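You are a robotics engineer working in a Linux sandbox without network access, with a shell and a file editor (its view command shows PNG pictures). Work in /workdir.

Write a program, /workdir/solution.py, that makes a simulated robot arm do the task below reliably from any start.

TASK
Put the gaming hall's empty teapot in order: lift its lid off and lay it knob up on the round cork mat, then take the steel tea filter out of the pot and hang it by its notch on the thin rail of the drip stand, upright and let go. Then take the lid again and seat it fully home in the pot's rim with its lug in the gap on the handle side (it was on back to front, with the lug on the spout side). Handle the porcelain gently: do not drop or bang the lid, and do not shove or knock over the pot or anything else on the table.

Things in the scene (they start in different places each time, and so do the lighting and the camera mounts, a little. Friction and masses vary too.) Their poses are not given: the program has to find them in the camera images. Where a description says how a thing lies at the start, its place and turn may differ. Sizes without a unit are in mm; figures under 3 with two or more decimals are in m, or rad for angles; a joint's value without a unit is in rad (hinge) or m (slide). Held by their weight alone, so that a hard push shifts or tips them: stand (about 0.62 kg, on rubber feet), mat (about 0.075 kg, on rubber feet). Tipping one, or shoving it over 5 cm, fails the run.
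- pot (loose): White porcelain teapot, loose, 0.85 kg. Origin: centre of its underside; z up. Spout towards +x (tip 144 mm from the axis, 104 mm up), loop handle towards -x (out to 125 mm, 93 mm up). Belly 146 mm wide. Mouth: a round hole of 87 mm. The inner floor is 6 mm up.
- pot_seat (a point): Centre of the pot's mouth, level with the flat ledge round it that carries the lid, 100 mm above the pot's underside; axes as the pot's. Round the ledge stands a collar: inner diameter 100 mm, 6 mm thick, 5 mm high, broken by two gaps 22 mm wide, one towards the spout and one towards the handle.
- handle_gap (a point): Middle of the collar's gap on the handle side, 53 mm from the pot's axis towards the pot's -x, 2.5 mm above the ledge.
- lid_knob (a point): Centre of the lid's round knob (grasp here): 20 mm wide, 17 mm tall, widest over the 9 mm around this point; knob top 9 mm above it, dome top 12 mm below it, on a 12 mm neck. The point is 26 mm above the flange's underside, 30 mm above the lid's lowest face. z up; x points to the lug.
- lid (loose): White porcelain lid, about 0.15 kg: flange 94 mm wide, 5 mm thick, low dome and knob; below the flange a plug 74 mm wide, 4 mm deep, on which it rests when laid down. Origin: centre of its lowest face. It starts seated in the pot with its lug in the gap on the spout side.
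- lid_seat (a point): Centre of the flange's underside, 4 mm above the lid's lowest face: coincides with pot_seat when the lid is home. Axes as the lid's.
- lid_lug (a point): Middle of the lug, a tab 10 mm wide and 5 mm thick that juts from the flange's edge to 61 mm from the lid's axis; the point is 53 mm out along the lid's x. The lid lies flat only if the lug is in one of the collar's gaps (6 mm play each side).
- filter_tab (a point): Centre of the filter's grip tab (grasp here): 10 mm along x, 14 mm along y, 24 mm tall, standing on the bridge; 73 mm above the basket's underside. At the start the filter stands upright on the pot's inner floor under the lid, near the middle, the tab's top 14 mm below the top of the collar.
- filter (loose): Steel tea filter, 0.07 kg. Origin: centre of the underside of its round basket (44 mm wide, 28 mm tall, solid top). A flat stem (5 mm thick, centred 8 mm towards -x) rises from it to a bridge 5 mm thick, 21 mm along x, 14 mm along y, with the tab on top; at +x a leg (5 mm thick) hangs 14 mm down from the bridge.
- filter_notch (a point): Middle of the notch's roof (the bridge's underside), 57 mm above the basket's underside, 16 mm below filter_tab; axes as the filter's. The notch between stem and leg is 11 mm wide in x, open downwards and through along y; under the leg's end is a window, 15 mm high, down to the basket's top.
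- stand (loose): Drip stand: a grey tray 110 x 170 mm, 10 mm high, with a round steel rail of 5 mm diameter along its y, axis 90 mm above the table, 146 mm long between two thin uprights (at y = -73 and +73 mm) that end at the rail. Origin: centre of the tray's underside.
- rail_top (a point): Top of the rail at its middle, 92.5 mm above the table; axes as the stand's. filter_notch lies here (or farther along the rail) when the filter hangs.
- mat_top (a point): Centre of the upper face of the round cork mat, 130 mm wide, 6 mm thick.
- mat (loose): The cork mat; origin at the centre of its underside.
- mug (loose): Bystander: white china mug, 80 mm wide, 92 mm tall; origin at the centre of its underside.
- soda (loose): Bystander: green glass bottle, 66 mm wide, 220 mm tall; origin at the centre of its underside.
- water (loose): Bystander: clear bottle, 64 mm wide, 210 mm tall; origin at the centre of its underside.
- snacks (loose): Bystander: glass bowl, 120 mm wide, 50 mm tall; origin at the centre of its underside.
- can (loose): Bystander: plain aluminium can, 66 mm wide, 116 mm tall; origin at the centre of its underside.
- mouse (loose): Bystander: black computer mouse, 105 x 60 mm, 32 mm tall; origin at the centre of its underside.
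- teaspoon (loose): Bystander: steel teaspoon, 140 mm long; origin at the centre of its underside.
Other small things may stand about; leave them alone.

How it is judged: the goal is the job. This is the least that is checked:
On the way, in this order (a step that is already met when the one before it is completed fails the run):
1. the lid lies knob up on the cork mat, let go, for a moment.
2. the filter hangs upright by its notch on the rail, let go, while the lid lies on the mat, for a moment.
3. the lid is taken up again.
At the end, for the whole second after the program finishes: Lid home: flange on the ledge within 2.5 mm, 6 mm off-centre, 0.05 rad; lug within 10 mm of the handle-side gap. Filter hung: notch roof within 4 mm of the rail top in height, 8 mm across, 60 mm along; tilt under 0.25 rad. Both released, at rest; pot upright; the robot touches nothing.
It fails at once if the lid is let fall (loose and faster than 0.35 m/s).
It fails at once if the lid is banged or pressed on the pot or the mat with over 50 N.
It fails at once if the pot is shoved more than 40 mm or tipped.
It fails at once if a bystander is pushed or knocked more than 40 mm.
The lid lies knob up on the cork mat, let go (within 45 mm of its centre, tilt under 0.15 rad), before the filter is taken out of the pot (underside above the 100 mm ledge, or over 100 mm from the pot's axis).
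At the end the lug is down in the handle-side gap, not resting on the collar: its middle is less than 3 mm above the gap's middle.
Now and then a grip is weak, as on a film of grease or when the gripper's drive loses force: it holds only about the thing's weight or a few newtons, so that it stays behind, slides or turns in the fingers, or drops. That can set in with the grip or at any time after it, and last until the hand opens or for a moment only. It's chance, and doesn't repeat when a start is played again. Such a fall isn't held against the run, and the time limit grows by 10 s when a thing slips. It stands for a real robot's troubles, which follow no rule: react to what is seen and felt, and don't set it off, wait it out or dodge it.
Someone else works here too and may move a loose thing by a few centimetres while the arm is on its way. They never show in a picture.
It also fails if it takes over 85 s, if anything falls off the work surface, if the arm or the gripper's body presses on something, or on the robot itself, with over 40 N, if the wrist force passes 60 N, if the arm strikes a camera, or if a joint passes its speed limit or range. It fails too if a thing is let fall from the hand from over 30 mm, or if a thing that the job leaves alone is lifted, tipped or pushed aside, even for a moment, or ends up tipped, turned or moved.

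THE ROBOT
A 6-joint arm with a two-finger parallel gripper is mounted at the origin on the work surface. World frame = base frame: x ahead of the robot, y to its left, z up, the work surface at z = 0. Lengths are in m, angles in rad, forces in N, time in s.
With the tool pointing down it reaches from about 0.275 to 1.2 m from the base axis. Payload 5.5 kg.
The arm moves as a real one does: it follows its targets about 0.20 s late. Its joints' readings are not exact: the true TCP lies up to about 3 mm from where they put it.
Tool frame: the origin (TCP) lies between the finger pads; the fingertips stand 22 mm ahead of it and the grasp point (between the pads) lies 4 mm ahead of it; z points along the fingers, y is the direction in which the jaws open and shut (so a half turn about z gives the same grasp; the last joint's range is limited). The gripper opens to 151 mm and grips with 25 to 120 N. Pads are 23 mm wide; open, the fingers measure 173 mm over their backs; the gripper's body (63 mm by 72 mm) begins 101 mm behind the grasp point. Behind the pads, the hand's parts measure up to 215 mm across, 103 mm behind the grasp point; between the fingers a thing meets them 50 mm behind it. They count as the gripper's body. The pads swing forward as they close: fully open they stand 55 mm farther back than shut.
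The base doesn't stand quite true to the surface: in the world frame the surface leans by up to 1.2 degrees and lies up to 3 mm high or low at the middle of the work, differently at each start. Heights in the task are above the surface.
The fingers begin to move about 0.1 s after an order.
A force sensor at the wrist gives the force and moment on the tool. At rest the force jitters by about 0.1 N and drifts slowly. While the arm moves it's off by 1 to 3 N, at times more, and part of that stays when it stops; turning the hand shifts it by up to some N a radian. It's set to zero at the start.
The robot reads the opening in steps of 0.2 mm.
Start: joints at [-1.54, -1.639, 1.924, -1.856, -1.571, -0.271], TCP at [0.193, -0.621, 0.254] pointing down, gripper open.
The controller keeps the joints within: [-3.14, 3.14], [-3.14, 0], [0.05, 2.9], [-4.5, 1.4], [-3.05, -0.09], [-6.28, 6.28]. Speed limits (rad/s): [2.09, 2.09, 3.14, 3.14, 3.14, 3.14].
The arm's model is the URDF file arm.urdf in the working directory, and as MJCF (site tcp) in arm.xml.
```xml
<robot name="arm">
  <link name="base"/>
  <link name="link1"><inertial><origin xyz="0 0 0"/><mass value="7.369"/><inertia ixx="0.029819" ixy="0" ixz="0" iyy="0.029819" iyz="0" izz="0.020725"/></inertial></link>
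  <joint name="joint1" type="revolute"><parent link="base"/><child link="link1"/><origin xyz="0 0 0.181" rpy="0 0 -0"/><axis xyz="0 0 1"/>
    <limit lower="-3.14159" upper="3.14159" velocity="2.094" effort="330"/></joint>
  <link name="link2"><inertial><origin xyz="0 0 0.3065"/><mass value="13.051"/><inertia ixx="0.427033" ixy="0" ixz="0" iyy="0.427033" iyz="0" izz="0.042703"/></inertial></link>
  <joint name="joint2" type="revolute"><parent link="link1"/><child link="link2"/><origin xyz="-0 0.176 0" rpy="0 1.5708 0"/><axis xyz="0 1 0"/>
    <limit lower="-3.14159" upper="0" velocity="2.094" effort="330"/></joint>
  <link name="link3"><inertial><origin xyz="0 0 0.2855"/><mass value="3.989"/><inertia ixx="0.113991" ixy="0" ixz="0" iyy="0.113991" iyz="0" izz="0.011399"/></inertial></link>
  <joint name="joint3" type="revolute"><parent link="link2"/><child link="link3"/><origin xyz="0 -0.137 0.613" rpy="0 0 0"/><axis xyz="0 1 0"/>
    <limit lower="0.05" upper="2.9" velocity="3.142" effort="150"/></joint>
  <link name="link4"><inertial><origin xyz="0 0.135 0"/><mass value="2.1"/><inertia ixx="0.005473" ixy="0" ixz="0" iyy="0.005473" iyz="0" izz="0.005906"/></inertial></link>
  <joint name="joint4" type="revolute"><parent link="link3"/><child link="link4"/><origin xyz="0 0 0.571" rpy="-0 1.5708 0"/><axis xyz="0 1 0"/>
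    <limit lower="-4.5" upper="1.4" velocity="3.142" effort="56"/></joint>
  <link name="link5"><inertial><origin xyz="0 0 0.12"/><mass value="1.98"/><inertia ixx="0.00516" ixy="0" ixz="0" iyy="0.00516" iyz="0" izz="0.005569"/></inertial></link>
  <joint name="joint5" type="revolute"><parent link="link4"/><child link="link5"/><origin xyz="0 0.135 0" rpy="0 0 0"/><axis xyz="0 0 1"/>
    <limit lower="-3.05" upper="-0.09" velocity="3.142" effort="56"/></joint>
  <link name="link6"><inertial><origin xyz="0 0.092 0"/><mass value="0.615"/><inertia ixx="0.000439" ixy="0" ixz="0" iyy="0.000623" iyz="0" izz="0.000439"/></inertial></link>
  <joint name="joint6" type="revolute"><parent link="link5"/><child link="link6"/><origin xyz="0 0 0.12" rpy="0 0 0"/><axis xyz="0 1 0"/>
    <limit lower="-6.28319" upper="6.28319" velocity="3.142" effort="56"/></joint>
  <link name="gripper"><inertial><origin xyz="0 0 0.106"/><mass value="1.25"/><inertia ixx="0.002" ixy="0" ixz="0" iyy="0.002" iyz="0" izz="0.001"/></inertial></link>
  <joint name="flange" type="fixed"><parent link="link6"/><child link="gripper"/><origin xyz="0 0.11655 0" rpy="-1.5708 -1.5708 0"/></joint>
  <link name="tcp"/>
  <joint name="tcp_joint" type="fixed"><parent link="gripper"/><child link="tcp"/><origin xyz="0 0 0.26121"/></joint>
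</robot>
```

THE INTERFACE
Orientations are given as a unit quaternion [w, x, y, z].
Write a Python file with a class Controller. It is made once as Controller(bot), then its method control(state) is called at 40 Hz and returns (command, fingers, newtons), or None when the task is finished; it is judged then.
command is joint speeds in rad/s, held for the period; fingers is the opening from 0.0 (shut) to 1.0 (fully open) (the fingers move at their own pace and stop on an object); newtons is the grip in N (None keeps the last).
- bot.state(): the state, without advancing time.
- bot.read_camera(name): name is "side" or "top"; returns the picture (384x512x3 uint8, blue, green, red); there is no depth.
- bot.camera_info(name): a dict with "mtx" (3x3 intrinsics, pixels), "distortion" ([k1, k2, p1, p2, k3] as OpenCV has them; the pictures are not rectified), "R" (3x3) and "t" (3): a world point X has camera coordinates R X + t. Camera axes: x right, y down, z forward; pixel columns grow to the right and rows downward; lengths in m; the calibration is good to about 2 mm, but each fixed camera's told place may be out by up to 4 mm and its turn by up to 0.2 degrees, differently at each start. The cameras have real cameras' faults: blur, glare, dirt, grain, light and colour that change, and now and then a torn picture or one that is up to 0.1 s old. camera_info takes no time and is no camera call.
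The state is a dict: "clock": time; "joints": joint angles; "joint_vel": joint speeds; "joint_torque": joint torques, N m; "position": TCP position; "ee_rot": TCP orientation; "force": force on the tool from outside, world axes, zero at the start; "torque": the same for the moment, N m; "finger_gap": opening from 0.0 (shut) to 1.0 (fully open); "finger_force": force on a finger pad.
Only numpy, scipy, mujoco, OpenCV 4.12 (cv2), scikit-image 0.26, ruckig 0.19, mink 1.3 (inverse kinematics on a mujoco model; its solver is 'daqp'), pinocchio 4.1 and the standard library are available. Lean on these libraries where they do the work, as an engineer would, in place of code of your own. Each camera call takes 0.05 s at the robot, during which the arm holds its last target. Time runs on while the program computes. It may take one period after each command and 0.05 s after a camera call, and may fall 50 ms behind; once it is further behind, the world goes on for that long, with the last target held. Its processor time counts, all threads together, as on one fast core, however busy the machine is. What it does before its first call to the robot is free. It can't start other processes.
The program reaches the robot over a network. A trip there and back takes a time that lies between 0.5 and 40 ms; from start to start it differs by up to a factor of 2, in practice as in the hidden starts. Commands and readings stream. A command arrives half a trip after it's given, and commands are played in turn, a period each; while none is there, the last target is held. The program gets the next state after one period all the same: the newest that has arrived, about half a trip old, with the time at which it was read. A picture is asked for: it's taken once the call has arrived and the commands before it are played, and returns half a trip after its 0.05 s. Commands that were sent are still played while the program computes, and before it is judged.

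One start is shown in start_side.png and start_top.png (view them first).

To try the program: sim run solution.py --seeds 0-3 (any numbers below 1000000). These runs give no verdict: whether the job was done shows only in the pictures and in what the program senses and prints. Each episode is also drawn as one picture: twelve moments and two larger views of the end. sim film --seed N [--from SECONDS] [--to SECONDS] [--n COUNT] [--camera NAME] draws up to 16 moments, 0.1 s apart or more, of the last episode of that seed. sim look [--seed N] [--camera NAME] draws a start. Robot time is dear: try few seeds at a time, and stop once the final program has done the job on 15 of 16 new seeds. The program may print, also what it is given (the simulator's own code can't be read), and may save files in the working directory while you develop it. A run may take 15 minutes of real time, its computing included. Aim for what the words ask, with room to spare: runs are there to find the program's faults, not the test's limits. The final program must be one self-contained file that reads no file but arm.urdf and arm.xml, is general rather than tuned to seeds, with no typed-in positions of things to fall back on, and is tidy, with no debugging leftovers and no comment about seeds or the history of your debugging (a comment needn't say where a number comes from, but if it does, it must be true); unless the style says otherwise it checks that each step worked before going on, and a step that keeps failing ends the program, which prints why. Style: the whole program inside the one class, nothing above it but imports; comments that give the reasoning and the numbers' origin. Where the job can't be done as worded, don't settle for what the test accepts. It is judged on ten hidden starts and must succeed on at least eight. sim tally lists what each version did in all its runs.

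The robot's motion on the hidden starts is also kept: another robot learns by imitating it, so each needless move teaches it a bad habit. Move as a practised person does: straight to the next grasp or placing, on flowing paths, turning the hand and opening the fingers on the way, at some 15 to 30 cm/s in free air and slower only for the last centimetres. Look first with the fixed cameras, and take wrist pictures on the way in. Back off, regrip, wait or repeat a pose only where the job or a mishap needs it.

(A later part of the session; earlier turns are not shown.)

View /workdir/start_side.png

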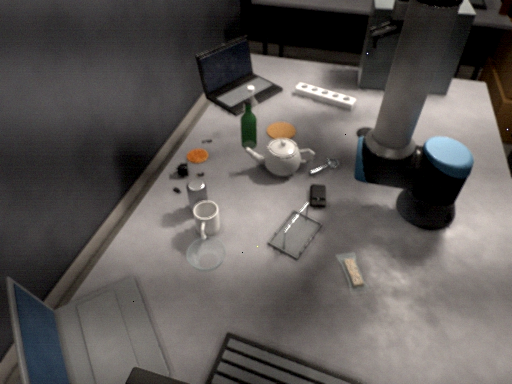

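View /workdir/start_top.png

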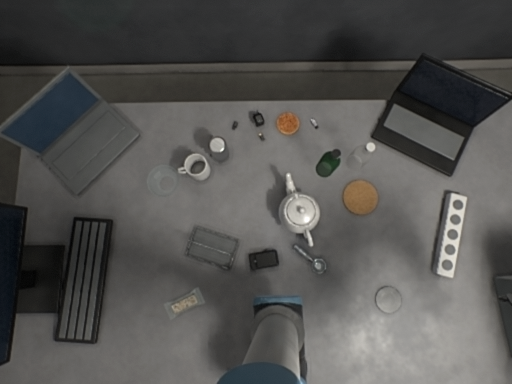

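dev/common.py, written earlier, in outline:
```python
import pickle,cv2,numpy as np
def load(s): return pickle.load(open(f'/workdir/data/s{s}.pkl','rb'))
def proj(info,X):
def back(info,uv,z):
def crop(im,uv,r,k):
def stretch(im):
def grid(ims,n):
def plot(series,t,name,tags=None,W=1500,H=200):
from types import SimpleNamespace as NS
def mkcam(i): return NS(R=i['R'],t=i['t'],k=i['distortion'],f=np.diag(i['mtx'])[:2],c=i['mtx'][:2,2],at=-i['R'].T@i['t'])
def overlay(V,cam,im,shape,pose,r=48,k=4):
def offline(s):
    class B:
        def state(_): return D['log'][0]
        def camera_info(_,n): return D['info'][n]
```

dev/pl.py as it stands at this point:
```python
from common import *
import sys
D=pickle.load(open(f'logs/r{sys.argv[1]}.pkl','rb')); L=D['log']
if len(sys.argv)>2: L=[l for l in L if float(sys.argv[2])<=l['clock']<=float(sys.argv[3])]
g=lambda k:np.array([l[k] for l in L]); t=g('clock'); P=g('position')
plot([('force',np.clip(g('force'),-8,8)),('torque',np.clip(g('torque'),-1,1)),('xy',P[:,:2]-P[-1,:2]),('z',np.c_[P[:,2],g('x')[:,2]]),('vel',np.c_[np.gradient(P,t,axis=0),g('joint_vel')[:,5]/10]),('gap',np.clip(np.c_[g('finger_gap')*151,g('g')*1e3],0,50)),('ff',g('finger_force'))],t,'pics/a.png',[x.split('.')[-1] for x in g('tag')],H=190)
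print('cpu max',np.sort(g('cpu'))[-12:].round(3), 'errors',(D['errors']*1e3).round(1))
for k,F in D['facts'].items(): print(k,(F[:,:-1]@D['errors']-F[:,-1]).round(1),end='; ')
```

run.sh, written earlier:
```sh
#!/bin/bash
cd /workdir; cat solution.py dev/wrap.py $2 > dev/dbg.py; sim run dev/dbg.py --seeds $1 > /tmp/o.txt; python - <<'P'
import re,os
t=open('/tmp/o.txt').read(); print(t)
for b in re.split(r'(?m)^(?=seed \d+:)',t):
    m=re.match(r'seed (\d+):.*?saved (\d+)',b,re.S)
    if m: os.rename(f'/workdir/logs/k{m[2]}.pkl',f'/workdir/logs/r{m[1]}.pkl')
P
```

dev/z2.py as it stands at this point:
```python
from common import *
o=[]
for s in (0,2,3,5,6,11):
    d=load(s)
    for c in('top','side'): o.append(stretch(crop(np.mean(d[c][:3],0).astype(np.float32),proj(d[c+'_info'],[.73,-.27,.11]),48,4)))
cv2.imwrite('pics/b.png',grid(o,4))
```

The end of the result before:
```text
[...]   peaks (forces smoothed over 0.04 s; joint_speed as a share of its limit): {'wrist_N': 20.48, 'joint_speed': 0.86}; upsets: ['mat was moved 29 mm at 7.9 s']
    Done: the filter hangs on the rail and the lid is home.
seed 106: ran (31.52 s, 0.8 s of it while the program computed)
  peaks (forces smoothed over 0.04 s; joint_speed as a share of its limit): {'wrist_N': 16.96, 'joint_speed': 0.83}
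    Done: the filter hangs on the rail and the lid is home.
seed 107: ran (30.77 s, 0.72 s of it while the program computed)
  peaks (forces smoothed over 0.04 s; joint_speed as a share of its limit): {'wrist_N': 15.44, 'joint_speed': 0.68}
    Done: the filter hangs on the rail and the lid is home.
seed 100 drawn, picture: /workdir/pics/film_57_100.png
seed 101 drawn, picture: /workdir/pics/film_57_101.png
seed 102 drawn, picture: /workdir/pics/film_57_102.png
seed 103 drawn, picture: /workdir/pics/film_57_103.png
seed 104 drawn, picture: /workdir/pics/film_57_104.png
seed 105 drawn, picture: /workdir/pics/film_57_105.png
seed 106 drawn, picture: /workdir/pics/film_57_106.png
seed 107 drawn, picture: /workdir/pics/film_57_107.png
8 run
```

```bash
cd /workdir; cat > dev/fe.py <<'E'
from common import *
import sys,glob
o=[]
for s in sys.argv[2:]:
    im=cv2.imread(f'pics/film_{sys.argv[1]}_{s}.png'); a=cv2.resize(im[675+140:675+340,160:500],None,fx=1.5,fy=1.5,interpolation=cv2.INTER_CUBIC); b=cv2.resize(im[675+130:675+330,830:1040],None,fx=1.5,fy=1.5,interpolation=cv2.INTER_CUBIC)
    r=np.hstack([stretch(a.astype(float)),b]); cv2.putText(r,s,(4,20),0,.7,(0,255,255),2); o.append(r)
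cv2.imwrite('pics/b.png',grid(o,2))
E
python dev/fe.py 57 100 101 102 103 104 105 106 107; dev/run.sh 104 | grep -v "printed\|saved"; python dev/pl.py 104 22 40
```

View /workdir/pics/b.png

View /workdir/pics/a.png

```text
seed 104: ran (33.48 s, 0.72 s of it while the program computed)
  peaks (forces smoothed over 0.04 s; joint_speed as a share of its limit): {'wrist_N': 18.71, 'joint_speed': 0.87}
    9.4 lay_lid.put_lid_on_mat.feel.feel.pause touch: from start -13.0, before end 13.8 
    9.7 follow open pot False [-2.6  0.   0.  -4.6]
    13.7 tab 6.8
    filter rel pot 6
    18.7 push [ 1.   -0.02  0.  ] 7.4
    20.4 hang_filter.hook_filter.hook_filter.feel.feel.pause touch: from start -20.4, before end 9.6 
    28.6 seat_lid.bed_lid.feel.feel.pause touch: from start -4.3, before end 17.7 
    The lid stopped high; feeling for the collar.
    29.6 push [0.97 0.23 0.  ] None
    30.4 seat_lid.bed_lid.feel.feel.pause touch: from start -5.7, before end 13.2 
    31.9 seam 1.57 1.71
    Done: the filter hangs on the rail and the lid is home.
seed 104 drawn, picture: /workdir/pics/film_58_104.png
1 run

cpu max [0.001 0.001 0.001 0.001 0.001 0.001 0.001 0.014 0.017 0.026 0.033 0.038] errors [ 0.8 -0.7  0.4 -0.7 -0.7  0.4  0.5 -0.6  0.5 -0.7 -0.4  0.1  0.5 -0.6  0.  -0.9  1.3  4.5  2.2]
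stand [ 0.4 -0.4]; taken [-0.1]; heights [0.3]; laid top [-0.2  0.1];
```

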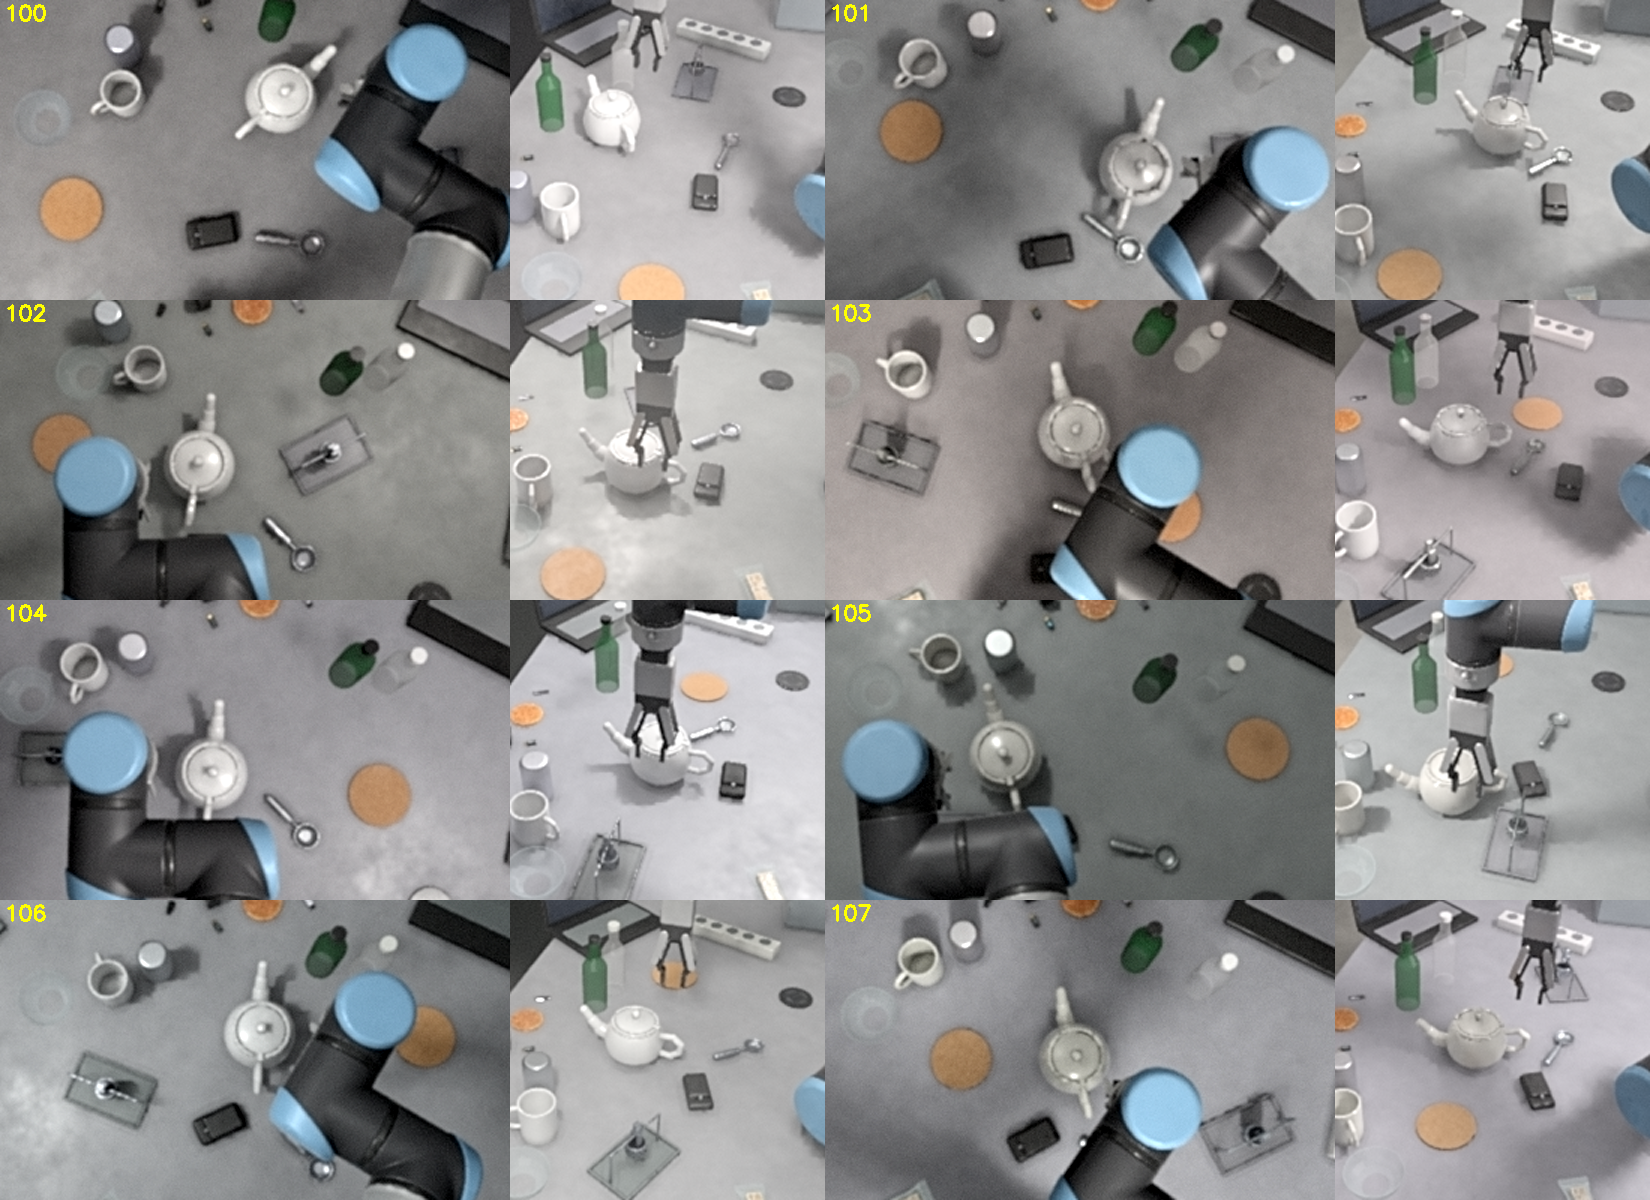

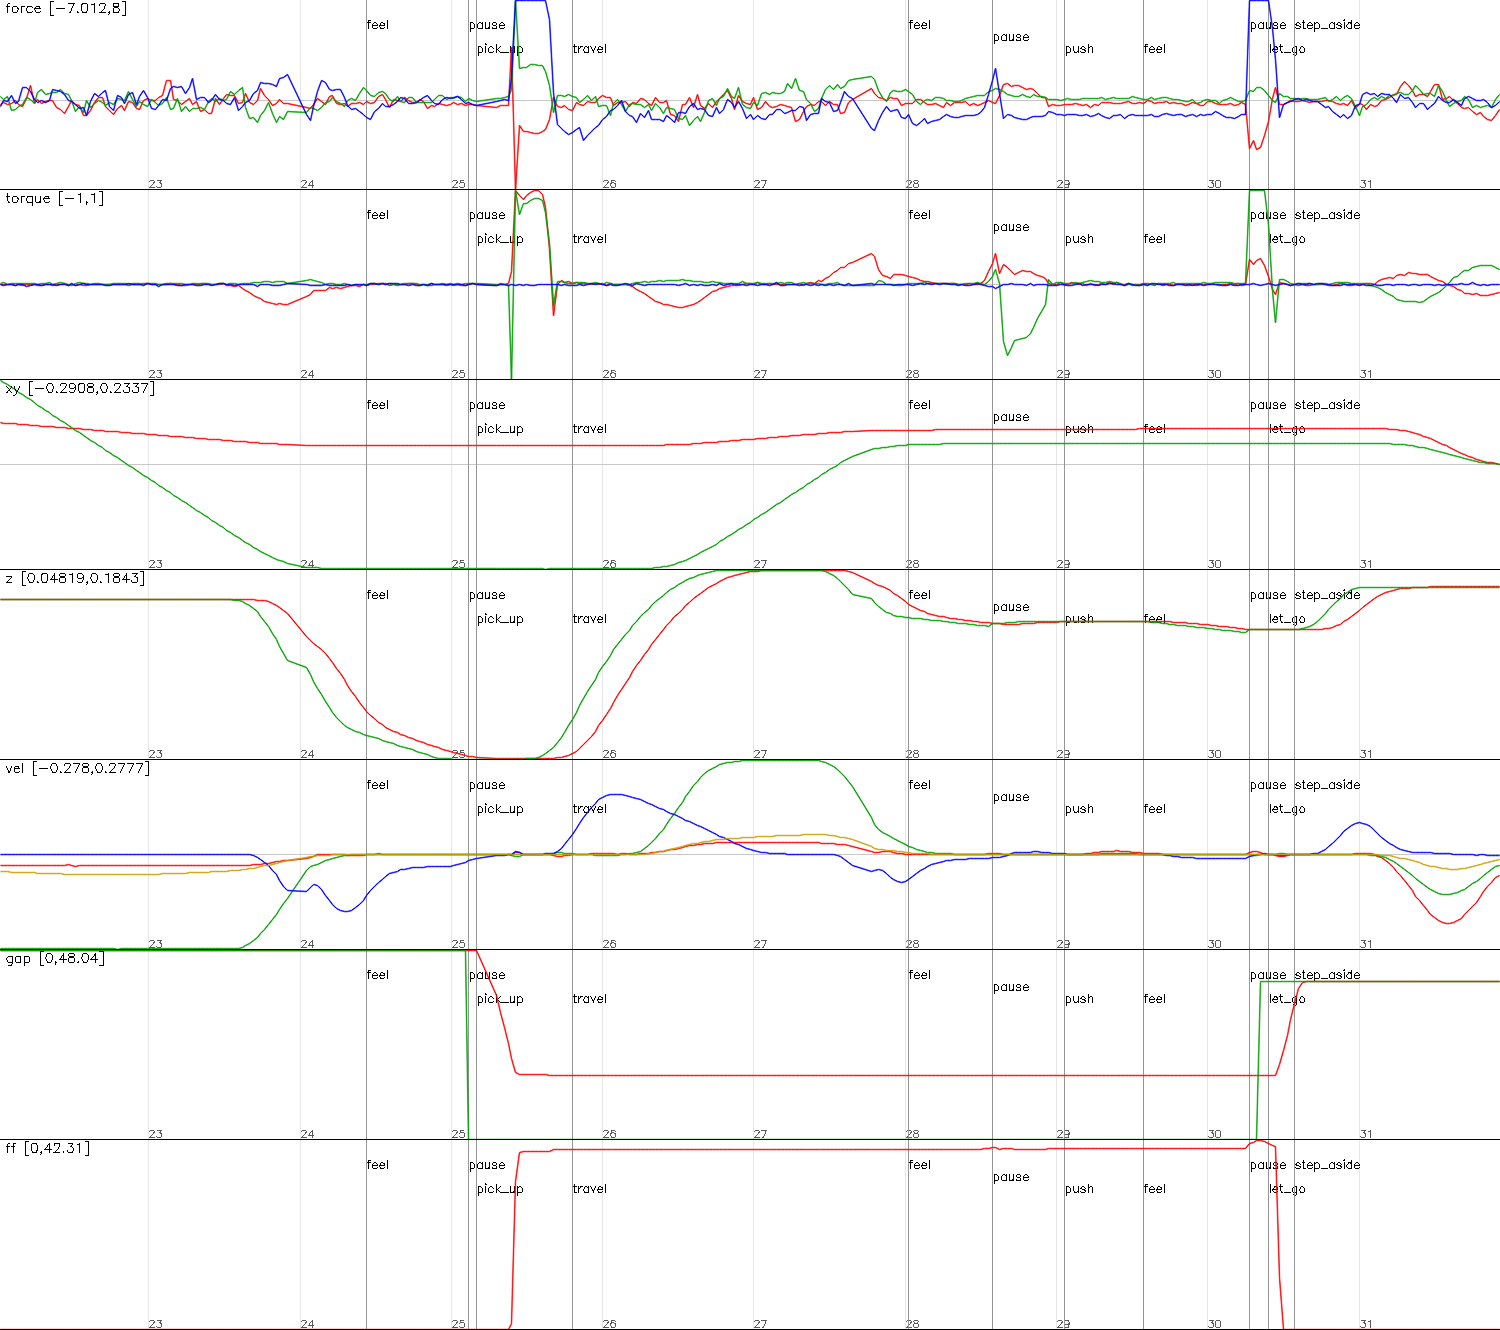

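```bash
cd /workdir; cat > dev/t11.py <<'E'
from common import *
R=[]
for s in [0,1,2,3,4,5,6,7,8,9,10,11,12,13,14,15,16,104]:
    C,D=offline(s); T=[p for p in D['pics'] if p[1]=='top']; L=D['log']
    O=pic(C,[p for p in T if p[0].startswith('seat_lid.take_lid.pick_up')][-2:]); F=pic(C,T[-4:]); p=C.pot.pose
    f=lambda P,sh:(C.fit([C.view(P,sh,p,.01)],sh,p,.004,.01,(.001,.0002))[0]-p)[:2]*1e3
    hand=[l for l in L if l['tag'].startswith('seat_lid.let_go')][-1]['x'][:2]
    r=np.r_[f(O,'open pot'),f(O,'pot body'),f(O,'mouth'),f(F,'pot body'),f(F,'seam'),(hand-C.place(C.pot)[:2])*1e3,(p[:2]-C.cameras['top'].at[:2])*10]; R.append(r); print(s,r.round(1))
R=np.array(R); print('open | body | mouth | end body | end seam | hand | view');print(R.mean(0).round(2),R.std(0).round(2),sep='\n')
E
python dev/t11.py
```

```text
0 [-0.4  0.   0.6  0.4 -1.2 -0.4  0.2  0.4  0.   0.2 -0.3 -0.2  2.6 -1.3]
1 [ 0.4  0.  -0.6 -0.6  0.8  0.2 -0.8 -0.6  0.6 -0.4  0.  -0.   1.1 -1.5]
2 [ 0.   0.   0.4  0.2 -1.  -0.8  0.6  0.6  0.8 -0.4 -1.1 -3.   2.4 -1.1]
3 [ 0.   0.  -0.4 -0.8  0.4  2.2 -0.6 -1.   1.   0.   0.   0.   0.9 -1.7]
4 [-0.2  0.   0.   0.4 -1.8 -1.   0.2  0.8  1.4 -0.2  3.1  0.8  1.6  0.5]
5 [ 0.   0.   0.2  0.  -0.2  0.4  0.   0.  -0.4  0.2 -0.   0.   2.5 -0.8]
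6 [ 0.2  0.   0.4 -0.2 -1.   1.8 -0.4 -0.2  0.6  0.8  2.5  0.8  1.1 -0.6]
7 [-0.2  0.   0.4 -0.4 -0.6  0.   0.6  0.   1.4  0.  -0.  -0.   2.8 -0.4]
8 [-0.2  0.2  0.   0.  -0.2  0.2  0.4 -0.6 -0.2 -1.2 -0.2  0.1  1.3 -1.3]
9 [ 0.2  0.   0.   0.   0.2  0.2  0.   0.2  1.2  1.4  0.   0.   1.1 -0.3]
10 [-0.2  0.2  0.2  0.  -0.4  0.4  1.2  0.2  1.4 -0.4  3.1 -0.6  2.2 -0.7]
11 [-0.2  0.  -0.6 -0.2  2.   1.  -1.  -0.2  0.2  0.2  0.  -0.   1.2 -1.7]
12 [-0.2  0.   0.2  0.  -0.6  0.4  0.2 -0.2  0.4 -0.2  0.  -0.   2.6 -0.5]
13 [-0.2  0.  -0.8  0.2  0.4  0.  -0.6  0.2  0.8  0.   0.  -0.   1.5 -1.5]
14 [ 0.   0.2  0.  -0.2 -0.8  0.8  0.   0.   1.2 -0.4  0.  -0.   1.4 -1. ]
15 [-0.2  0.2  0.   0.4 -0.6 -0.4 -0.2  0.4  1.4 -2.4  0.2 -3.2  1.3 -0.9]
16 [ 0.   0.2  0.   0.   0.2  1.4  1.  -0.8  1.2 -1.  -0.  -0.   2.2 -1.6]
104 [-0.2 -0.2 -0.2 -0.2  0.   0.  -0.8  0.4  1.  -0.2  3.1  0.7  0.6  0. ]
open | body | mouth | end body | end seam | hand | view
[-0.08  0.04 -0.01 -0.06 -0.24  0.36 -0.   -0.02  0.78 -0.22  0.58 -0.25  1.69 -0.91]
[0.19 0.11 0.37 0.32 0.84 0.82 0.61 0.48 0.56 0.77 1.31 1.06 0.68 0.59]
```

```bash
cd /workdir && awk 'length>120' solution.py | wc -l; wc -l solution.py; sim tally | tail -30; cat dev/fe.py
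```

```bash
cd /workdir && sed -n 1,560p solution.py
```

```bash
cd /workdir && sed -n 560,1100p solution.py
```

```text
0
1080 solution.py
version 1, dev/cap.py: 2 runs, on seeds 0-1; peak wrist force 0 N, highest fall 0 mm, largest shift of a thing to be left alone 0 mm
version 2, dev/cap.py: 12 runs, on seeds 2-13; peak wrist force 0 N, highest fall 0 mm, largest shift of a thing to be left alone 0 mm
version 3, dev/exp1.py: 4 runs, on seeds 0-3; peak wrist force 24 N, highest fall 0 mm, largest shift of a thing to be left alone 6 mm
version 4, dev/dbg.py: 4 runs, on seeds 0-3; peak wrist force 23 N, highest fall 28 mm, largest shift of a thing to be left alone 5 mm
version 5, dev/dbg.py: 8 runs, on seeds 2,4-10; peak wrist force 24 N, highest fall 0 mm, largest shift of a thing to be left alone 4 mm
version 6, dev/dbg.py: 8 runs, on seeds 4-5,11-16; peak wrist force 37 N, highest fall 0 mm, largest shift of a thing to be left alone 0 mm
version 7, dev/dbg.py: 8 runs, on seeds 0,2-3,6-10; peak wrist force 17 N, highest fall 100 mm, largest shift of a thing to be left alone 4 mm
version 8, dev/dbg.py: 3 runs, on seeds 0-1,8; peak wrist force 18 N, highest fall 0 mm, largest shift of a thing to be left alone 1 mm
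version 9, solution.py as it stands: 8 runs, on seeds 100-107; peak wrist force 21 N, highest fall 0 mm, largest shift of a thing to be left alone 3 mm
version 10, dev/dbg.py: 1 runs, on seeds 104; peak wrist force 19 N, highest fall 0 mm, largest shift of a thing to be left alone 2 mm
from common import *
import sys,glob
o=[]
for s in sys.argv[2:]:
    im=cv2.imread(f'pics/film_{sys.argv[1]}_{s}.png'); a=cv2.resize(im[675+140:675+340,160:500],None,fx=1.5,fy=1.5,interpolation=cv2.INTER_CUBIC); b=cv2.resize(im[675+130:675+330,830:1040],None,fx=1.5,fy=1.5,interpolation=cv2.INTER_CUBIC)
    r=np.hstack([stretch(a.astype(float)),b]); cv2.putText(r,s,(4,20),0,.7,(0,255,255),2); o.append(r)
cv2.imwrite('pics/b.png',grid(o,2))
```

```text
from collections import deque
from types import SimpleNamespace

import cv2
import mujoco
import numpy as np
import ruckig
from scipy.spatial.transform import Rotation


class Controller:
    """Lid onto the mat, filter onto the rail, lid back into the pot with its lug at the handle.

    Seeing: each thing is a set of 3-D outlines that is matched to the edges in the pictures. A thing's pose
    (x, y, height over the table, yaw) is kept as the top camera sees it.
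    Calibrating: cameras, table and arm disagree by up to a centimetre, but collar and notch leave 3 mm. So these
    errors are estimated from what the job shows anyway: things seen by both cameras, the height at which the lid
    meets the mat, and where the hand took and left the lid.
    Moving: the job is a generator that yields once a period and sets targets for three jerk-limited channels
    (xy, z, yaw), whose moves overlap into arcs. Every placing ends by feel. The hand always points down.
    """

    class Mishap(Exception):
        """A step did not work and may be tried again. The message says why."""

    class Hopeless(Exception):
        """The job cannot go on. The message says why."""

    DT = 0.025
    FULL_OPEN = 0.151
    GRIP = 40                       # N; enough to keep the lid from swivelling on its knob
    JOINT_SPEED = np.array([1.8, 1.8, 2.8, 2.8, 2.8, 2.8])      # under 90 % of the limits
    CRUISE, LIFT, TURN = 0.28, 0.20, 2.2                        # m/s across, m/s up and down, rad/s
    CREEP = 0.012                   # m/s; a touch was measured to build up 1 to 2 N per mm/s before the arm stops
    CLEAR = 0.14                    # carrying height: over the can (116 mm) and the knob on the pot (135 mm)
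    WRIST = 0.378                   # from the TCP up to link 6, about which the measured moments fit the forces

    # Heights from the task's description.
    TIPS = 0.022
    LID_IN_POT, MAT_TOP, POT_FLOOR, RAIL = 0.096, 0.006, 0.006, 0.090
    KNOB_HOLD = 0.0225 + TIPS       # TCP over the lid's underside: tips 4.5 mm over the dome, pads on the widest part
    TAB_HOLD = 0.068 + TIPS         # TCP over the filter's underside: tips 6 mm over the bridge
    WINDOW = 0.0355                 # middle of the filter's window, which reaches from 28 to 43 mm
    RAIL_BIAS = 0.0022              # by touch, the rail lies this much higher on average than the cameras put it

    # Axis nodes (x, y, z, radius) of spout and handle, fitted to pictures of the pot.
    SPOUT = [(.072, 0, .042, .018), (.096, 0, .051, .0155), (.118, 0, .074, .0115), (.138, 0, .098, .0085)]
    HANDLE = [(-.068, 0, .081, .0075), (-.100, 0, .084, .0075), (-.119, 0, .065, .0075),
              (-.111, 0, .042, .0075), (-.092, 0, .027, .0075), (-.069, 0, .025, .0075)]
    # The filter's stem, leg, bridge and tab as (x from, x to, z from, z to); all are drawn 14 mm deep.
    BLOCKS = [(-.0105, -.0055, .028, .057), (.0055, .0105, .043, .057),
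              (-.0105, .0105, .057, .062), (-.005, .005, .062, .085)]
    # Capsules (body, from, to, radius) that cover the arm in the pictures, to tell what it hides.
    LIMBS = [(1, (0, 0, -.1), (0, 0, .03), .095), (2, (0, -.15, 0), (0, .04, 0), .085),
             (2, (0, 0, 0), (0, 0, .613), .065), (3, (0, -.02, 0), (0, .17, 0), .07),
             (3, (0, 0, 0), (0, 0, .571), .052), (4, (0, -.025, 0), (0, .135, 0), .053),
             (5, (0, 0, -.025), (0, 0, .12), .053), (6, (0, -.025, 0), (0, .12, 0), .053),
             (7, (0, 0, .03), (0, 0, .13), .047), (7, (0, 0, .17), (0, 0, .2), .035),
             (7, (0, 0, .23), (0, 0, .27), .02)]
    # mix: blue, green and red weights in which the shape stands out; middle: mean height of its outlines;
    # arm: radius of the parts that show its yaw; size, tall: the box to cut from a picture.
    GREY = (.25, .5, .25)
    SHAPES = {
        'pot': SimpleNamespace(mix=GREY, middle=.07, arm=.13, size=.15, tall=.11),
        'open pot': SimpleNamespace(mix=GREY, middle=.07, arm=.13, size=.15, tall=.11),
        'pot body': SimpleNamespace(mix=GREY, middle=.07, arm=.13, size=.15, tall=.11),
        'seam': SimpleNamespace(mix=GREY, middle=.1, arm=0, size=.15, tall=.11),
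        'mouth': SimpleNamespace(mix=GREY, middle=.1, arm=0, size=.15, tall=.11),
        'stand': SimpleNamespace(mix=GREY, middle=.04, arm=.09, size=.11, tall=.11),
        'mat': SimpleNamespace(mix=(-1, 0, 1), middle=.005, arm=0, size=.08, tall=.06),
        'lid': SimpleNamespace(mix=(.7, .3, 0), middle=.007, arm=.06, size=.08, tall=.06),
        'stray lid': SimpleNamespace(mix=GREY, middle=.01, arm=.06, size=.08, tall=.06),
        'soda': SimpleNamespace(mix=(-.5, 0, -.5), middle=.08, arm=0, size=.06, tall=.23),
        'water': SimpleNamespace(mix=GREY, middle=.2, arm=0, size=.06, tall=.23),
    }
    # The unknown errors and their standard deviations, about half of the task's bounds: shift and turn of the top
    # camera (0-5) and the side camera (6-11), shift of the TCP (12-14), height and slopes of the table (15-17),
    # and how far along the pads the knob sat off their middle (18).
    PRIOR = np.r_[[.002] * 3, [.0017] * 3, [.002] * 3, [.0017] * 3, [.0013] * 3, .002, .009, .009, .005]

    def __init__(self, bot):
        cv2.setNumThreads(0)        # the time of all threads counts, so more of them gain nothing
        self.model = mujoco.MjModel.from_xml_path('arm.xml')
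        self.data = mujoco.MjData(self.model)
        self.balls = np.array([(body, *point, radius) for body, a, b, radius in self.LIMBS for point in
                               np.linspace(a, b, int(1.2 * np.linalg.norm(np.subtract(a, b)) / radius) + 2)])
        self.bot = bot
        self.cameras = {}
        for first, name in ((0, 'top'), (6, 'side')):
            info = bot.camera_info(name)
            R, t, K = (np.array(info[key], float) for key in ('R', 't', 'mtx'))
            self.cameras[name] = SimpleNamespace(name=name, first=first, R=R, t=t, at=-R.T @ t,
                                                 f=np.diag(K)[:2], c=K[:2, 2], k=info['distortion'])
        self.state = bot.state()
        self.joints = np.array(self.state['joints'], float)     # the target that the commands add up to
        position, axes = self.forward(self.joints)
        self.xy = self.channel(position[:2], 0.7, 5)
        self.z = self.channel(position[2:], 0.8, 7)
        self.yaw = self.channel([np.arctan2(axes[1, 0], axes[0, 0])], 6, 40)
        self.opening = self.FULL_OPEN
        self.felt = deque(maxlen=11)                            # the latest forces and moments
        self.pressed = None                                     # force and moment of the latest touch
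        self.facts, self.errors = {}, np.zeros(len(self.PRIOR))
        self.pot = self.mat = self.stand = None
        self.lid = None                                         # None as long as it sits in the pot as found
        self.bottles = []
        self.load = None                                        # what is known about the thing in the hand
        self.lost_at = None                                     # where the hand was when a thing left it
        self.doubted = False                                    # whether a picture has overruled the lid's seating
        self.script = self.job()

    def control(self, state):
        self.state = state
        self.felt.append(np.r_[state['force'], state['torque']])
        try:
            next(self.script)
        except StopIteration:
            return None
        except self.Hopeless as why:
            print(f'Stopped: {why}.')
            return None
        for axis in (self.xy, self.z, self.yaw):
            axis.done = axis.planner.update(axis.plan, axis.out) != ruckig.Result.Working
            axis.out.pass_to_input(axis.plan)
            axis.now = np.array(axis.out.new_position)
        speeds = (self.inverse(np.r_[self.xy.now, self.z.now], self.yaw.now[0]) - self.joints) / self.DT
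        speeds /= max(1, np.max(abs(speeds) / self.JOINT_SPEED))
        self.joints += speeds * self.DT
        return speeds, self.opening / self.FULL_OPEN, self.GRIP

    # ------------------------------------------------------------------ the job

    def job(self):
        self.survey()
        yield from self.persist('lay the lid on the mat', self.lay_lid)
        yield from self.persist('hang the filter', self.hang_filter)
        yield from self.persist('seat the lid', self.seat_lid)
        print('Done: the filter hangs on the rail and the lid is home.')

    def persist(self, name, step):
        """Run a step, up to four times. What is in the hand after a mishap stays there for the next try."""
        for attempt in range(4):
            try:
                yield from step(attempt > 0)
                return
            except self.Mishap as why:
                print(f'Could not {name}: {why}.')
                self.brake()
        yield from self.settle()
        raise self.Hopeless(f'four tries to {name} failed')

    def survey(self):
        pictures = self.look('top', 'side', frames=3)
        self.pot, self.mat, self.stand = (self.search(shape, pictures) for shape in ('pot', 'mat', 'stand'))
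        for thing in (self.pot, self.mat, self.stand):
            if thing.score < 0.8:                               # true matches were seen to score 1.5 and more
                raise self.Hopeless(f'no {thing.shape} is to be seen')
            self.triangulate(thing, pictures[1])
        self.pot.seam = self.shows('seam', pictures[0])
        # The bottles are the only bystanders that reach above the carrying height.
        self.bottles = [self.search(shape, pictures).pose[:2] for shape in ('soda', 'water')]

    def lay_lid(self, again):
        if self.load is None:
            if again:
                yield from self.refind_lid()
            # Jaws along x, which both cameras measure. The pads' width takes up the larger error in y.
            yield from self.take_lid(self.nearest(np.pi / 2, np.pi))
        else:
            yield from self.review(self.mat)
        yield from self.put_lid_on_mat()

    def take_lid(self, yaw, meanwhile=None):
        thing, base = (self.lid, 0) if self.lid else (self.pot, self.LID_IN_POT)

        def goal():
            return np.r_[self.place(thing) + [0, 0, base + self.KNOB_HOLD], yaw]
        clear = max(self.CLEAR + self.TIPS, thing.pose[2] + base + self.KNOB_HOLD + 0.032)
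        # 48 mm leaves 14 mm on each side of the knob. The last 18 mm, beside the knob, are guarded.
        yield from self.travel(goal, thing, clear, self.z.now[0] + 0.022, 0.018, 0.035, opening=0.048)
        yield from self.pick_up(goal()[2], 'knob', 0.012, 0.023, self.CLEAR + self.KNOB_HOLD, meanwhile)
        self.load.source = SimpleNamespace(shape=thing.shape, pose=thing.pose.copy())
        self.load.hold = self.load.at[2] - self.place(thing)[2] - base
        self.load.grasp = yaw - thing.pose[3]                   # as found, the lug points where the spout does

    def put_lid_on_mat(self):
        """Lay the lid down with its lug the way it is to go back in.

        Making the half turn now reverses the knob's offset along the pads, so that the lid's place on the mat
        tells this offset apart from the cameras' error.
        """
        load, source = self.load, self.load.source
        from_pot, calibrating = self.lid is None, 'laid top' not in self.facts
        # Of two equal ways round, take the one that unwinds the last joint.
        yaw = self.nearest(self.pot.pose[3] + np.pi + load.grasp, 2 * np.pi,
                           self.yaw.now[0] + np.copysign(0.5, self.joints[5]))
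        self.pot.shape = 'open pot'

        def goal():
            return np.r_[self.place(self.mat) + [0, 0, self.MAT_TOP + load.hold], yaw]
        yield from self.travel(goal, self.mat, self.CLEAR + load.hold, 0.07 + load.hold, 0.011, self.CREEP)
        touched = yield from self.feel(goal()[2] - 0.016, self.CREEP)
        if touched is None:
            raise self.Mishap('the lid met no mat')
        hand = np.r_[self.xy.now, yaw]
        self.lid = SimpleNamespace(shape='lid', pose=np.r_[hand[:2], self.MAT_TOP, yaw - load.grasp], offset=None,
                                   hand=hand if calibrating else None, lug_seen=False)
        if calibrating:
            self.facts.pop('laid side', None)
            self.tie('taken', source, 'top', source.pose, np.r_[load.at[:2], load.yaw], 0.001 if from_pot else 0.003,
                     only_along_pads=True)
        if from_pot and not load.slid:
            self.note('heights', self.slope(hand) - self.slope(load.at),
                      touched - load.at[2] + self.LID_IN_POT - self.MAT_TOP, 0.001)
        self.lid.pose[:2] -= self.correction('top', self.lid) @ self.errors
        yield from self.let_go(0.036, lambda: self.sight_lid(self.look('side')[0]))

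    def hang_filter(self, _again):
        if self.load is None:
            yield from self.take_filter()
        else:
            yield from self.review(self.stand)
        yield from self.hook_filter()

    def take_filter(self):
        lost_at, self.lost_at = self.lost_at, None
        if lost_at is not None and np.linalg.norm((lost_at - self.place(self.pot))[:2]) > 0.05:
            yield from self.settle()
            raise self.Hopeless('the filter has fallen outside the pot, and I cannot stand it up again')
        yield from self.step_aside(self.circle(self.pot, 0.04, 0.1), self.place(self.pot))
        picture, = self.look('top', frames=3)
        self.follow(self.pot, [picture])
        self.sight_lid(picture)
        inside, heading = self.find_filter(picture)
        # Jaws on the tab's 10 mm: that centres and squares the filter across the rail, where it matters.
        yaw = self.nearest(heading + np.pi / 2, np.pi)

        def goal():
            return np.r_[self.place(self.pot) + inside + [0, 0, self.POT_FLOOR + self.TAB_HOLD], yaw]
        # Open 30 mm, the fingers measure 52 mm and pass the 87 mm mouth with the filter 15 mm off centre.
        yield from self.travel(goal, self.pot, self.CLEAR + self.TIPS, self.z.now[0] + 0.025, 0.03, 0.04, opening=0.03)
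        yield from self.pick_up(goal()[2], 'tab', 0.004, 0.015, self.RAIL + 0.035 + self.TAB_HOLD)
        self.load.hold = self.load.at[2] - self.place(self.pot)[2] - self.POT_FLOOR
        # From above, leg and stem look alike. In practice the leg has stood in the spout's half of the pot, so
        # that side is tried first; the touch on the rail shows whether it is right.
        self.load.grasp = yaw - self.nearest(heading, np.pi, self.pot.pose[3])

    def hook_filter(self):
        """Go down beside the rail, take it in through the window up to the stem, and lower the notch onto it."""
        load = self.load
        heading = self.nearest(self.stand.pose[3], np.pi, self.yaw.now[0] - load.grasp)

        def rail():
            return self.place(self.stand) + [0, 0, self.RAIL + self.RAIL_BIAS]

        def leg():
< truncated lines 257-283 >
...t the rail when they touch tells which part touched: +3 mm the
        stem's inside, -13 mm the leg (too low) or the stem's back (wrong way round), -24.5 mm the basket (too high).
        """
        height_known = False
        for _ in range(5):
            met = yield from self.push(rail + 0.014 * ahead, ahead, brisk=rail - 0.004 * ahead)
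            if met is None:
                return 'the filter met no rail'
            depth = (met - rail) @ ahead
            if depth > -0.004:
                self.aim(self.xy, (met - 0.0025 * ahead)[:2], 0.03)     # 3 mm of play, less what the stand gave
                yield from self.wait(lambda: self.xy.done)
                return None
            print('The rail missed the window; correcting by feel.')
            self.aim(self.xy, (met - 0.003 * ahead)[:2], 0.05)
            yield from self.settle()
            wrong_way = height_known
            if depth < -0.019 and not height_known:
                self.aim(self.z, self.z.now - 0.008, 0.05)
            elif not height_known:
                # The basket's top is under the rail here: touching it gives the window's height.
                start = self.tcp()[2]
                touched = yield from self.feel(start + 0.03, self.CREEP)
                if touched is None:
                    return 'the basket met no rail'
                self.aim(self.z, [touched - 0.005], 0.05)
                # The rail has 10 mm of play in the window: within that, it was not the leg that it met.
                height_known, wrong_way = True, touched - start < 0.009
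            if wrong_way:
                half_turn = np.copysign(np.pi, self.joints[5])
                self.load.grasp += half_turn
                self.aim(self.yaw, self.yaw.now + half_turn, self.TURN)
            yield from self.settle()
        return 'the rail does not enter the window'

    def seat_lid(self, again):
        if self.load is None and again:
            yield from self.refind_lid()
            if self.lid is None or self.lid.shape == 'stray lid':
                yield from self.take_lid(self.nearest(np.pi / 2, np.pi))
        if self.load is not None:                               # only on the cork do lid and lug show exactly
            yield from self.put_lid_on_mat()
        picture, = self.look('top', frames=2)
        self.sight_lid(picture)
        self.follow(self.pot, [picture])
        if not self.lid.lug_seen:
            yield from self.review(self.lid)
        # Held as it was laid down, the lid needs no further turn, so that errors common to both places cancel.
        yaw = self.yaw.now[0] if self.lid.hand is None else self.nearest(self.lid.hand[2], np.pi)
        yield from self.take_lid(yaw, lambda: self.follow(self.pot, self.look('top', frames=2)))
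        load = self.load

        def goal():
            return np.r_[self.place(self.pot) + [0, 0, self.LID_IN_POT + load.hold],
                         self.nearest(self.pot.pose[3] + np.pi + load.grasp, 2 * np.pi, yaw)]
        yield from self.travel(goal, self.pot, self.CLEAR + load.hold, 0.07 + load.hold, 0.01, self.CREEP)
        yield from self.bed_lid(goal()[:3])
        yield from self.let_go(0.04)
        yield from self.step_aside(self.circle(self.pot, 0.05, 0.1))
        # Glare can wash the groove out, so the picture may overrule what was felt only once.
        if not self.covered(self.look('top', frames=3)[0]):
            if not self.doubted:
                self.doubted = True
                raise self.Mishap('the lid does not seem to lie in the collar')
            print('The lid was felt to be home, but the picture does not confirm it.')

    def bed_lid(self, home):
        """Lower the lid until it is felt to be home; on the collar it stops 5 mm too high."""
        # A tilted lid touches up to 3 mm early. That can be allowed only if the height of home is known by touch.
        early = 0.0032 if 'heights' in self.facts else 0.001
        shift = np.zeros(3)
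        for _ in range(6):
            touched = yield from self.feel(home[2] - 0.012, self.CREEP)
            if touched is None:
                raise self.Mishap('the lid met no pot')
            if touched < home[2] + early:
                return
            print('The lid stopped high; feeling for the collar.')
            force, moment = self.pressed[:3], self.pressed[3:].copy()
            # The moment about the flange's centre shows on which side it rests; the seat lies the other way.
            moment -= np.cross([0, 0, -self.WRIST - self.load.hold], force)
            away = np.array([moment[1], -moment[0], 0]) / np.linalg.norm(moment[:2])
            self.aim(self.z, [touched + 0.0012], 0.03)
            yield from self.pause(0.4)                          # the arm's lag, twice
            shift += 0.0032 * away
            if np.linalg.norm(shift) > 0.01:
                break
            met = yield from self.push(home + shift, away)
            if met is not None:
                # Meeting the collar from inside, the lid is home after all: it had slid down in the fingers.
                self.aim(self.xy, (met - 0.002 * away)[:2], 0.03)
                yield from self.pause(0.3)
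                if (yield from self.feel(home[2] - 0.012, self.CREEP)) is not None:
                    return
        raise self.Mishap('the lid stays on the collar')

    def refind_lid(self):
        """Find the lid after a miss or a slip: where it was, in the pot, or wherever it has come down."""
        self.opening = 0.048
        last = self.tcp() if self.lost_at is None else self.lost_at
        self.lost_at = None
        yield from self.step_aside(np.r_[last[:2], 0] + self.ring(0.08, 0.05, 0.05, np.zeros(3), 12)[0])
        top, = self.look('top', frames=3)
        if self.covered(top):
            self.lid = None
            return
        self.follow(self.mat, [top])
        # It cannot be on the pot if the whole mouth shows, nor on the table within 0.1 m of the pot's axis.
        on_pot = np.linalg.norm(last[:2] - self.pot.pose[:2]) < 0.1 and self.shows('mouth', top) < 1.2
        pose = np.r_[self.pot.pose[:2], self.LID_IN_POT + 0.003, 0] if on_pot else np.r_[last[:2], 0.002, 0]
        reach = 0.04 if on_pot else 0.15
        view, shifts = self.view(top, 'stray lid', pose, reach), self.lattice(reach, 0.002)
        if not on_pot:
            shifts = shifts[np.linalg.norm((pose[:3] + shifts - self.pot.pose[:3])[:, :2], axis=1) > 0.1]
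        scores = self.score(view, 'stray lid', pose, shifts, [0], strict=True)[0][0]
        pose[:3] += shifts[scores.argmax()]
        self.lid = SimpleNamespace(shape='stray lid', pose=pose, offset=None, hand=None, lug_seen=False)
        if not self.visible(top.camera, top.blockers, self.circle(self.lid, 0.062, 0.01)).all():
            yield from self.step_aside(self.circle(self.lid, 0.07, 0.01))
            view = self.view(self.look('top', frames=3)[0], 'stray lid', pose, reach)
        pose, score, _ = self.fit([view], 'stray lid', pose, 0.003, 0)
        if score < 0.4:
            self.lost_at = last
            raise self.Mishap('the lid is not to be seen lying knob up')
        off_mat = np.linalg.norm(pose[:2] - self.mat.pose[:2])
        if off_mat < 0.045:
            pose[2] = self.MAT_TOP
        if off_mat < 0.015:
            self.lid.shape = 'lid'
        self.lid.pose = self.fit([view], 'stray lid', pose, 0.002, np.pi, (0.001, 0.0003))[0]

    def review(self, thing):
        """Get out of the top camera's way and find a thing again."""
        yield from self.step_aside(self.circle(thing, 0.07, self.SHAPES[thing.shape].middle))
        picture, = self.look('top', frames=3)
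        self.follow(thing, [picture])
        if thing is self.lid:
            self.sight_lid(picture)

    # ------------------------------------------------------------------ moving and feeling

    def channel(self, start, acceleration, jerk):
        n = len(start)
        plan = ruckig.InputParameter(n)
        plan.current_position = plan.target_position = list(start)
        plan.max_velocity, plan.max_acceleration, plan.max_jerk = [0.1] * n, [acceleration] * n, [jerk] * n
        plan.synchronization = ruckig.Synchronization.Phase     # straight lines
        return SimpleNamespace(planner=ruckig.Ruckig(n, self.DT), plan=plan, out=ruckig.OutputParameter(n),
                               now=np.array(start, float), done=True)

    @staticmethod
    def aim(axis, target, speed, arrive=0.0):
        way = abs(np.asarray(target) - axis.now)
        share = way.max() / np.linalg.norm(way) if way.any() else 1
        axis.plan.target_position = list(target)
        axis.plan.target_velocity = [arrive] * len(way)
        axis.plan.max_velocity = [speed * share] * len(way)
        axis.done = False

    @staticmethod
    def halt(axis, where):
        """Put the target where the hand is, which takes back the lead it has over the arm."""
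        axis.plan.current_position = axis.plan.target_position = list(where)
        axis.plan.current_velocity = axis.plan.current_acceleration = axis.plan.target_velocity = [0.0] * len(where)
        axis.now = np.array(where, float)

    def brake(self):
        for axis in (self.xy, self.z, self.yaw):
            speed, limit = np.array(axis.plan.current_velocity), axis.plan.max_acceleration[0]
            time = np.linalg.norm(speed) / limit + limit / axis.plan.max_jerk[0]
            self.aim(axis, axis.now + speed * time / 2, max(np.linalg.norm(speed), 0.05))

    def forward(self, joints):
        self.data.qpos[:] = joints
        mujoco.mj_kinematics(self.model, self.data)
        return self.data.site_xpos[0].copy(), self.data.site_xmat[0].reshape(3, 3).copy()

    def inverse(self, position, yaw, rounds=2):
        """Newton steps from the present joint target."""
        joints, jacobian = self.joints.copy(), np.zeros((6, 6))
        down = self.turn(yaw) * [1, -1, -1]
        for _ in range(rounds):
            at, axes = self.forward(joints)
            mujoco.mj_comPos(self.model, self.data)
            mujoco.mj_jacSite(self.model, self.data, jacobian[:3], jacobian[3:], 0)
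            joints += np.linalg.solve(jacobian, np.r_[position - at, Rotation.from_matrix(down @ axes.T).as_rotvec()])
        return joints

    def tcp(self):
        return np.array(self.state['position'], float)

    def gap(self):
        return self.state['finger_gap'] * self.FULL_OPEN

    def weak(self):
        return self.state['finger_force'] < 0.65 * self.GRIP

    def jolt(self):
        """The latest force and moment against those of the last quarter second, which rids them of drift."""
        felt = np.array(self.felt)
        return felt[-1] - np.median(felt[:-2], axis=0)

    def nearest(self, angle, period, near=None):
        near = self.yaw.now[0] if near is None else near
        return angle + period * round((near - angle) / period)

    def wait(self, condition, limit=8.0):
        """Let periods pass until the condition holds, watching the thing in the hand all the while."""
        for _ in range(round(limit / self.DT)):
            if condition():
                return
            yield
            if self.load is not None:
                # The opening reads up to 4 mm less under load, so it changes too when the grip gives way.
                self.load.slid |= bool(self.weak() or abs(self.gap() - self.load.width) > 0.0008)
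                if self.gap() < 0.003:
                    self.load, self.lost_at = None, self.tcp()
                    raise self.Mishap('it slipped out of the fingers')

    def pause(self, seconds):
        yield from self.wait(lambda: False, seconds)

    def settle(self):
        yield from self.wait(lambda: self.xy.done and self.z.done and self.yaw.done)

    def detour(self, start, end):
        """A point on the robot's side of a bottle that stands too near the straight way, or None.

        120 mm is the bottle's radius (33), the lid with its lug (61) and a margin.
        """
        way = end - start
        for bottle in sorted(self.bottles, key=np.linalg.norm):
            closest = start + way * np.clip((bottle - start) @ way / (way @ way + 1e-9), 0, 1)
            room = min(0.12, np.linalg.norm(bottle - start) - 0.01, np.linalg.norm(bottle - end) - 0.01)
            if np.linalg.norm(bottle - closest) < room:
                aside = np.array([-way[1], way[0]]) / np.linalg.norm(way)
                return bottle - 0.145 * aside * np.sign(aside @ bottle)
        return None

    def travel(self, goal, thing, clear, free, slow, creep, opening=None):
        """Go up, over and down in one arc, and arrive `slow` above goal() = (x, y, z, yaw), sinking at `creep`.

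        The way across begins at the TCP height `free` and runs at `clear` over the table. On the way down the
        thing is looked at once more, as someone may have moved it.
        """
        target = goal()
        top = clear + max(self.table(self.xy.now), self.table(target))

        def left(point):
            return np.linalg.norm(point[:2] - self.xy.now)

        def unturned():
            return abs(target[3] - self.yaw.now[0])
        sinking = self.CRUISE * (self.z.now[0] - top) / max(left(target), 0.03)     # from higher up, slant down
        self.aim(self.z, [top], np.clip(sinking, 0.03, self.LIFT) if sinking > 0 else self.LIFT)
        yield from self.wait(lambda: self.z.now[0] > min(free, top - 0.005))
        self.opening = opening or self.opening
        # The turn is spread over about three quarters of the way.
        self.aim(self.yaw, target[3:], min(self.TURN, 0.2 + 1.3 * unturned() / (left(target) / self.CRUISE + 0.1)))
        via = self.detour(self.xy.now, target[:2])
        if via is not None:
            self.aim(self.xy, via, self.CRUISE)
            yield from self.wait(lambda: left(via) < 0.06)
        self.aim(self.xy, target[:2], self.CRUISE)
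        # The last 50 mm take 0.4 s, in which the hand only gets down to the tops of the things about.
        yield from self.wait(lambda: left(target) < 0.05 and unturned() < 0.7)
        if self.load is not None and self.load.slid:            # it may hang lower than thought
            slow += 0.012
        self.aim(self.z, [target[2] + slow], self.LIFT, -creep)
        yield from self.wait(lambda: self.z.done or (left(target) < 0.006 and self.z.now[0] < target[2] + 0.08))
        blockers, rim = self.blockers(self.state['joints'], 0), self.circle(thing, 0.07, 0.03)
        names = [name for name, camera in self.cameras.items() if self.visible(camera, blockers, rim).mean() > 0.3]
        if names and self.follow(thing, self.look(*names)):
            self.aim(self.z, [target[2] + slow + 0.012], self.LIFT)
            yield from self.pause(0.1)
            self.follow(thing, self.look(*names))               # one torn picture must not send the hand astray
            target = goal()
            self.aim(self.xy, target[:2], self.CRUISE)
```

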